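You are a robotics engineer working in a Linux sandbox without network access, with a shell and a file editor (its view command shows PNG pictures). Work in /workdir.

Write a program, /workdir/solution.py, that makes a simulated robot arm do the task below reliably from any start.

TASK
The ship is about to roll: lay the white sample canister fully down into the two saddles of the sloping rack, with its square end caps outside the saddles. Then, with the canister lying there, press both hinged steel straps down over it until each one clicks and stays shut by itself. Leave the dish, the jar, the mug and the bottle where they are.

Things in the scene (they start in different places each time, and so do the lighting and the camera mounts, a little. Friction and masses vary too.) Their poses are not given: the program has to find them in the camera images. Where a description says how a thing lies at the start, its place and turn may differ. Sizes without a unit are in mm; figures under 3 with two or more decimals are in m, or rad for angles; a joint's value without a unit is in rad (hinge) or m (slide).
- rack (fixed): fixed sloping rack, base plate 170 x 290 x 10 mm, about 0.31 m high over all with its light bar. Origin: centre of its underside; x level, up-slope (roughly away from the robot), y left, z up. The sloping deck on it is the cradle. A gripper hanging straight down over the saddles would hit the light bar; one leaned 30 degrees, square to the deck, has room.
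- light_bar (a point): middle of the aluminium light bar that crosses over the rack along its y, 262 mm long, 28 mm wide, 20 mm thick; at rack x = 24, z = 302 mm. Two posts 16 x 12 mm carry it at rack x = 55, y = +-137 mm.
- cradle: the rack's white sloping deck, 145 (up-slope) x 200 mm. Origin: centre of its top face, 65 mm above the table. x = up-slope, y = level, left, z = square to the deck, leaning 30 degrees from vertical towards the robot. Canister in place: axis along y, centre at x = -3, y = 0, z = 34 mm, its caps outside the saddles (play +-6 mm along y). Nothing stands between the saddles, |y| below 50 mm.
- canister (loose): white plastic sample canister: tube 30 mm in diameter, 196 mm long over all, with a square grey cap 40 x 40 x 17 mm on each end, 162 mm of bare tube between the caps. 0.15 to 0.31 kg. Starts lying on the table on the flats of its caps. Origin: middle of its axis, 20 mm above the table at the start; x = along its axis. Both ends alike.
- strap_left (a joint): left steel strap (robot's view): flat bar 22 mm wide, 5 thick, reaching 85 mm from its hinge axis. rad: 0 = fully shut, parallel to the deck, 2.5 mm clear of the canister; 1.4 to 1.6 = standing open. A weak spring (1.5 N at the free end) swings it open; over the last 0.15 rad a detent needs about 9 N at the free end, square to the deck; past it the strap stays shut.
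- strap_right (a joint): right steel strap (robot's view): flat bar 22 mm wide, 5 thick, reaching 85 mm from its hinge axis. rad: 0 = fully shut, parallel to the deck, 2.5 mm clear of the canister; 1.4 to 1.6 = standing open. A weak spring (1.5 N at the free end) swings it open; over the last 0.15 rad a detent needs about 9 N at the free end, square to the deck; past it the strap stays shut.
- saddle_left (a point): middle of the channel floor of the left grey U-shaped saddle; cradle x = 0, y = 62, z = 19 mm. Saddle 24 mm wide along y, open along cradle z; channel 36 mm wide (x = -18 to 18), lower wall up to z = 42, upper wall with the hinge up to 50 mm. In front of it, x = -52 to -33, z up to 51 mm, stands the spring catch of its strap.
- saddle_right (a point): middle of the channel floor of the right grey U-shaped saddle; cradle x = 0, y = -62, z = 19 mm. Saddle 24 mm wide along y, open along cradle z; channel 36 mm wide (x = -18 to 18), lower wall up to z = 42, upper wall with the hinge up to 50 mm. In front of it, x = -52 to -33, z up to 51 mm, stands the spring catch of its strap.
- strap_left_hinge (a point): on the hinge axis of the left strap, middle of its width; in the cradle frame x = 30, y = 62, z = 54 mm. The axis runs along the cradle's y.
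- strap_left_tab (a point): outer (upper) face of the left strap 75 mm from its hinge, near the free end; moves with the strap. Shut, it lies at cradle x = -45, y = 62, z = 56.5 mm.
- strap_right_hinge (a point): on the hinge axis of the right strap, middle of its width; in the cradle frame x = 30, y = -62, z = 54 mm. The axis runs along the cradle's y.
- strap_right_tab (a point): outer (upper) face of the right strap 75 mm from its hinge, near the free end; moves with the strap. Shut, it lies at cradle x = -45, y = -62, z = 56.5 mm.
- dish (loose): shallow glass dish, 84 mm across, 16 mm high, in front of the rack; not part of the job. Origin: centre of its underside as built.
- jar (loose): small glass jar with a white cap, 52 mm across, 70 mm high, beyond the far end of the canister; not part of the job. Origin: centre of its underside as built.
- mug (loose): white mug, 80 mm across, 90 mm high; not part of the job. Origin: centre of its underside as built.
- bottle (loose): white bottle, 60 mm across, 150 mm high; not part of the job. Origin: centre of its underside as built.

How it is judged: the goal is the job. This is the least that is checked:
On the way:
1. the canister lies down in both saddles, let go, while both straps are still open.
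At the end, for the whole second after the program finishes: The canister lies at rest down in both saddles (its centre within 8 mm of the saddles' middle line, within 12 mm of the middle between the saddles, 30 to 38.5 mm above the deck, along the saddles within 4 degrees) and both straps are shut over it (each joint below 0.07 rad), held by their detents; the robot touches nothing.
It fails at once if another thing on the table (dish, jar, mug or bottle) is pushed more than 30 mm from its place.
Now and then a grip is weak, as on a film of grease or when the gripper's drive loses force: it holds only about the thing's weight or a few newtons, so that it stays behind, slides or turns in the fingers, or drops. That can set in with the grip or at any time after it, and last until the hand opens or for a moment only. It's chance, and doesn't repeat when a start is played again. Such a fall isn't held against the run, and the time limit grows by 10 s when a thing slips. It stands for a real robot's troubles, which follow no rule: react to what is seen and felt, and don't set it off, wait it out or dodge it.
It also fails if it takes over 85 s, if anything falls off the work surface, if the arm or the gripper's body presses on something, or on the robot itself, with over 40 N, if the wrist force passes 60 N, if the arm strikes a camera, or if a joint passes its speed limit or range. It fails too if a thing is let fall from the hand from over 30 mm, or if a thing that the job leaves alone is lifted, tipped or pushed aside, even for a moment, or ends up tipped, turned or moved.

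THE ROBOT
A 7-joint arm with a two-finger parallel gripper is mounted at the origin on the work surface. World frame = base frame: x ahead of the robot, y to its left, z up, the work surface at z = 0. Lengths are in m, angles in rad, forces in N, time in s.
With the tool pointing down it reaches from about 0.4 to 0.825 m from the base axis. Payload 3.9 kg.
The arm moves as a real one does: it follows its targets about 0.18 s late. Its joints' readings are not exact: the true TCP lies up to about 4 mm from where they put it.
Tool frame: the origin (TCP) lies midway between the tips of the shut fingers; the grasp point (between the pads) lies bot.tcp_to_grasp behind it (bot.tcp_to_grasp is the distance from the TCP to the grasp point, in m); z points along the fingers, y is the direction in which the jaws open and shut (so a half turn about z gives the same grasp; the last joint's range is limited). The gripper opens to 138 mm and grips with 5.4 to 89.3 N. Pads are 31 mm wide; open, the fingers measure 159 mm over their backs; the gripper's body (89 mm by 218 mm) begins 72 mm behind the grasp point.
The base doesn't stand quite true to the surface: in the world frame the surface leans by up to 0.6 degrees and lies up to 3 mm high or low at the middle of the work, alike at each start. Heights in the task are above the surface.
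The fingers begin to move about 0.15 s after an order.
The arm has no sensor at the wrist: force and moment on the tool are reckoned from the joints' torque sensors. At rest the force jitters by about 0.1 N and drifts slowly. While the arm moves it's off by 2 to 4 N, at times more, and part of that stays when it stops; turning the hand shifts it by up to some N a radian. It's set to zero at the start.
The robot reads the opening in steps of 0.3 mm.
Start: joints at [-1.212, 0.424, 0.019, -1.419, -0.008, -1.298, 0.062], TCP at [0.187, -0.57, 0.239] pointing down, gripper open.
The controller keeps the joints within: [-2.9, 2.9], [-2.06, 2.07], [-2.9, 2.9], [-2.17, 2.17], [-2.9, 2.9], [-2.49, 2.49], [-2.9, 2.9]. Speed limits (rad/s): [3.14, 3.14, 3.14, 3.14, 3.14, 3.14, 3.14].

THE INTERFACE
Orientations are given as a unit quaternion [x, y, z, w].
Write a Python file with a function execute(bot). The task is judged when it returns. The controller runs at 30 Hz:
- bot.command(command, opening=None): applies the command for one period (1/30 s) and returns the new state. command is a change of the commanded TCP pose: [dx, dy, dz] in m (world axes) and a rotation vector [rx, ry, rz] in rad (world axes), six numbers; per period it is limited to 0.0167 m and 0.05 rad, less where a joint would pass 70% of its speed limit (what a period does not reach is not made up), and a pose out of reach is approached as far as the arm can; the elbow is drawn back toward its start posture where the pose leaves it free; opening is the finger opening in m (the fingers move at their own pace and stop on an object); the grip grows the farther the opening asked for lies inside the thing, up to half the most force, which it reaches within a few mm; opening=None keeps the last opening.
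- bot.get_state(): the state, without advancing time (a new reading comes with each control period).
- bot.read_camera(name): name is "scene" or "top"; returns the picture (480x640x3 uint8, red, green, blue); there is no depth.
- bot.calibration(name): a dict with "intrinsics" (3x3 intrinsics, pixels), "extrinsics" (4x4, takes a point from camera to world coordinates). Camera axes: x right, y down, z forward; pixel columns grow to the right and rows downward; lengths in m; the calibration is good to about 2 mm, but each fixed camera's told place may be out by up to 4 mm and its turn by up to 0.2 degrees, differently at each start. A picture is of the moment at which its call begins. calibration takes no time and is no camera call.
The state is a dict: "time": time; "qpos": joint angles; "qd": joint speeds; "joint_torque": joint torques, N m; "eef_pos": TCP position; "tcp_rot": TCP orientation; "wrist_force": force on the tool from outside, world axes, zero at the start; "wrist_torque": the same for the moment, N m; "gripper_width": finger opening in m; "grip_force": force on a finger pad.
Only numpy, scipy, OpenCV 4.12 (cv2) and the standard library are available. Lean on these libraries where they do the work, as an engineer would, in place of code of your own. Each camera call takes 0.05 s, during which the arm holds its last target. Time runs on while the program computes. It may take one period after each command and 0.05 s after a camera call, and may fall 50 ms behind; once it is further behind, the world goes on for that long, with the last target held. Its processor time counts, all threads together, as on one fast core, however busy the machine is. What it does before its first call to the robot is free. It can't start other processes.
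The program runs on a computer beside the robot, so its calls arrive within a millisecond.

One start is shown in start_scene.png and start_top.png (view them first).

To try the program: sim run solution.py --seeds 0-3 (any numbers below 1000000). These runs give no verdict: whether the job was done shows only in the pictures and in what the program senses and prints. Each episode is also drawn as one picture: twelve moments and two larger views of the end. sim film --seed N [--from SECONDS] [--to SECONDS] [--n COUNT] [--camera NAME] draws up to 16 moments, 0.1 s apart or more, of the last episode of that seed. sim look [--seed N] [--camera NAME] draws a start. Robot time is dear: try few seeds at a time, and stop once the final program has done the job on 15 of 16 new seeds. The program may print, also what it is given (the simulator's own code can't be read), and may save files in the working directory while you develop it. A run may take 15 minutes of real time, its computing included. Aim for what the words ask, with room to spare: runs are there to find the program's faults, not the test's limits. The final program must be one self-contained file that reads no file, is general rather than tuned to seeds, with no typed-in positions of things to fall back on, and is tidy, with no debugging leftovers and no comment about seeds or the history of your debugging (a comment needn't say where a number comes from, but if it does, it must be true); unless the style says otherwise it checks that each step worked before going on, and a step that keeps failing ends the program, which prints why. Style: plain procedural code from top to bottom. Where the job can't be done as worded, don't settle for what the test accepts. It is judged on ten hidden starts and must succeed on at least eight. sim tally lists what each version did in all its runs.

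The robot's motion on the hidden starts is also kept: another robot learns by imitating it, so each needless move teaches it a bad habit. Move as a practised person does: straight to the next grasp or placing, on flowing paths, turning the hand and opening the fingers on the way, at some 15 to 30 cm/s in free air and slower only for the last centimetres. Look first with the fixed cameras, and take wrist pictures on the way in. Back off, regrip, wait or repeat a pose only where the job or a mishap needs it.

View /workdir/start_scene.png

View /workdir/start_top.png

```bash
cd /workdir; ls -la; sim --help; sim run --help; sim look --help; sim film --help; python3 -V; nproc
```

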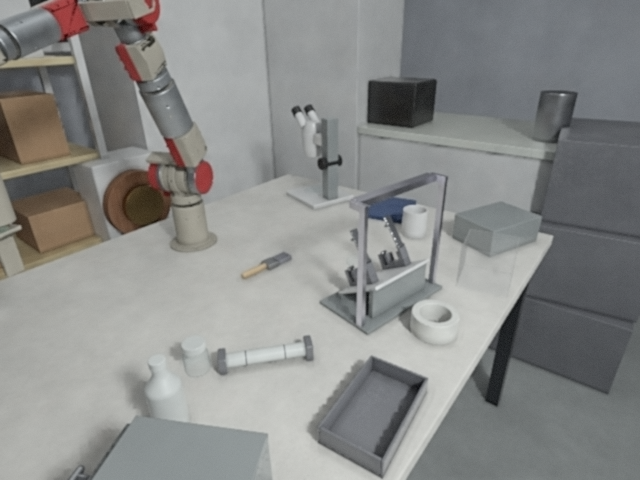

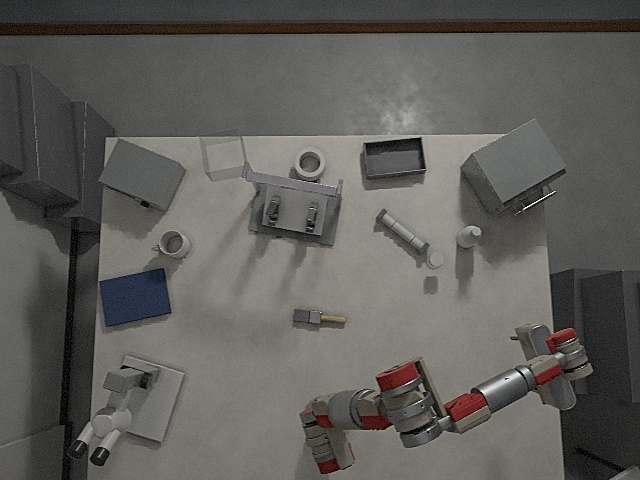

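```text
total 824
drwxr-xr-x  3 agent agent   4096 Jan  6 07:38 .
drwxr-xr-x 23 root  root    4096 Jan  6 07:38 ..
drwxr-xr-x  2 agent agent   4096 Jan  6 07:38 pics
-rw-r--r--  1 agent agent 362057 Jan  1  1970 start_scene.png
-rw-r--r--  1 agent agent 464314 Jan  1  1970 start_top.png
usage: sim [-h] {run,look,film,tally} ...

positional arguments:
  {run,look,film,tally}

options:
  -h, --help            show this help message and exit
usage: sim run [-h] [--seeds SEEDS] [--film] program

positional arguments:
  program

options:
  -h, --help     show this help message and exit
  --seeds SEEDS
  --film
usage: sim look [-h] [--seed SEED] [--camera CAMERA]

options:
  -h, --help       show this help message and exit
  --seed SEED
  --camera CAMERA
usage: sim film [-h] [--seed SEED] [--from START] [--to STOP] [--n N]
                [--camera CAMERA]

options:
  -h, --help       show this help message and exit
  --seed SEED
  --from START
  --to STOP
  --n N
  --camera CAMERA
Python 3.13.15
4
```

```bash
cd /workdir; mkdir -p d; cat > cap.py <<'E'
import numpy as np, pickle, os, time
def execute(bot):
    n=len([f for f in os.listdir('/workdir/d') if f.startswith('cap')])
    o={'st':bot.get_state(),'g':bot.tcp_to_grasp}
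    for c in ('scene','top'):
        o[c]=[bot.read_camera(c) for i in range(4)]; o[c+'_cal']=bot.calibration(c)
    print(o['st'],o['g'],o['scene_cal'],o['top_cal'],[a for a in dir(bot) if a[0]!='_'])
    pickle.dump(o,open('/workdir/d/cap_%d.pkl'%int(time.time()*1000),'wb'))
E
time sim run cap.py --seeds 0-1; ls d pics; sim look --seed 2; sim tally
```

```text
seed 0: ran (1.7 s)
  peaks (forces smoothed over 0.04 s; joint_speed as a share of its limit): {'wrist_N': 0.65, 'joint_speed': 0.01}
  printed:
    {'time': 0.0, 'qpos': array([-1.20768328,  0.43382771,  0.02624783, -1.41996849, -0.00324429,
           -1.29436412,  0.06000517]), 'qd': array([ 0.00104698, -0.0067469 ,  0.00144046,  0.01555866, -0.0010461 ,
           -0.01492219,  0.00323139]), 'joint_torque': array([ -0.93907877, -28.34609927,  -1.14017584,  19.61694444,
            -0.95375654,  -0.12494678,   0.0602032 ]), 'eef_pos': array([ 0.19513606, -0.56869473,  0.23218098]), 'tcp_rot': array([ 8.13012837e-01, -5.82223436e-01, -6.12820113e-04, -5.06179174e-03]), 'wrist_force': array([0., 0., 0.]), 'wrist_torque': array([-0.00328935, -0.00212767, -0.00494771]), 'grip_force': 0.0, 'gripper_width': 0.137664} 0.0115 {'intrinsics': array([[412.94865786,   0.        , 320.86436209],
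           [  0.        , 412.94865786, 235.83732537],
           [  0.        ,   0.        ,   1.        ]]), 'extrinsics': array([[ 0.78645581,  0.28348519, -0.54874712,  1.11007537],
           [ 0.6176253 , -0.35358417,  0.70250781, -0.71624355],
           [ 0.00512226, -0.89141145, -0.45316595,  0.63012289],
           [ 0.        ,  0.        ,  0.        ,  1.        ]])} {'intrinsics': array([[566.63229763,   0.        , 333.85019823],
           [  0.        , 566.63229763, 238.51029511],
           [  0.        ,   0.        ,   1.        ]]), 'extrinsics': array([[-0.00590011, -0.98249763,  0.18618161,  0.25111316],
           [-0.99996918,  0.00483236, -0.00618827, -0.01655598],
           [ 0.00518027, -0.18621238, -0.98249586,  1.87144005],
           [ 0.        ,  0.        ,  0.        ,  1.        ]])} ['MotionError', 'calibration', 'command', 'get_state', 'read_camera', 'tcp_to_grasp']
seed 1: ran (1.7 s)
  peaks (forces smoothed over 0.04 s; joint_speed as a share of its limit): {'wrist_N': 0.65, 'joint_speed': 0.01}
  printed:
    {'time': 0.0, 'qpos': array([-1.20768047,  0.43383028,  0.02624391, -1.41997128, -0.0032435 ,
           -1.29435671,  0.05999962]), 'qd': array([ 0.00133105, -0.00602547,  0.00514669,  0.01723919, -0.00080225,
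           -0.01639672,  0.00378793]), 'joint_torque': array([ -0.93154207, -28.29001905,  -1.11321603,  19.68370169,
            -0.90380099,  -0.10340804,   0.05932514]), 'eef_pos': array([ 0.19513628, -0.56869572,  0.23217845]), 'tcp_rot': array([ 8.13014167e-01, -5.82221587e-01, -6.12168309e-04, -5.06091168e-03]), 'wrist_force': array([0., 0., 0.]), 'wrist_torque': array([ 0.00488245, -0.01117081,  0.003305  ]), 'grip_force': 0.0, 'gripper_width': 0.137664} 0.0115 {'intrinsics': array([[412.94865786,   0.        , 320.86436209],
           [  0.        , 412.94865786, 235.83732537],
           [  0.        ,   0.        ,   1.        ]]), 'extrinsics': array([[ 0.79522898,  0.26019254, -0.54764104,  1.11228548],
           [ 0.60620531, -0.32448572,  0.72610202, -0.73840993],
           [ 0.01122463, -0.90940027, -0.41577055,  0.59378194],
           [ 0.        ,  0.        ,  0.        ,  1.        ]])} {'intrinsics': array([[566.63229763,   0.        , 333.85019823],
           [  0.        , 566.63229763, 238.51029511],
           [  0.        ,   0.        ,   1.        ]]), 'extrinsics': array([[-1.99054457e-02, -9.81347030e-01,  1.91211350e-01,
             2.35905916e-01],
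           [-9.99801853e-01,  1.95697818e-02, -3.64389595e-03,
            -6.63399033e-03],
           [-1.66037926e-04, -1.91245995e-01, -9.81542124e-01,
             1.89392466e+00],
           [ 0.00000000e+00,  0.00000000e+00,  0.00000000e+00,
             1.00000000e+00]])} ['MotionError', 'calibration', 'command', 'get_state', 'read_camera', 'tcp_to_grasp']
2 run
d:
cap_1799221158551.pkl
cap_1799221158701.pkl

pics:
picture: /workdir/pics/look_1.png
version 1, cap.py: 2 runs, on seeds 0-1; peak wrist force 1 N, highest fall 0 mm, largest shift of a thing to be left alone 0 mm
The program as it stands hasn't run.

real	0m3.920s
user	0m0.021s
sys	0m0.015s
```

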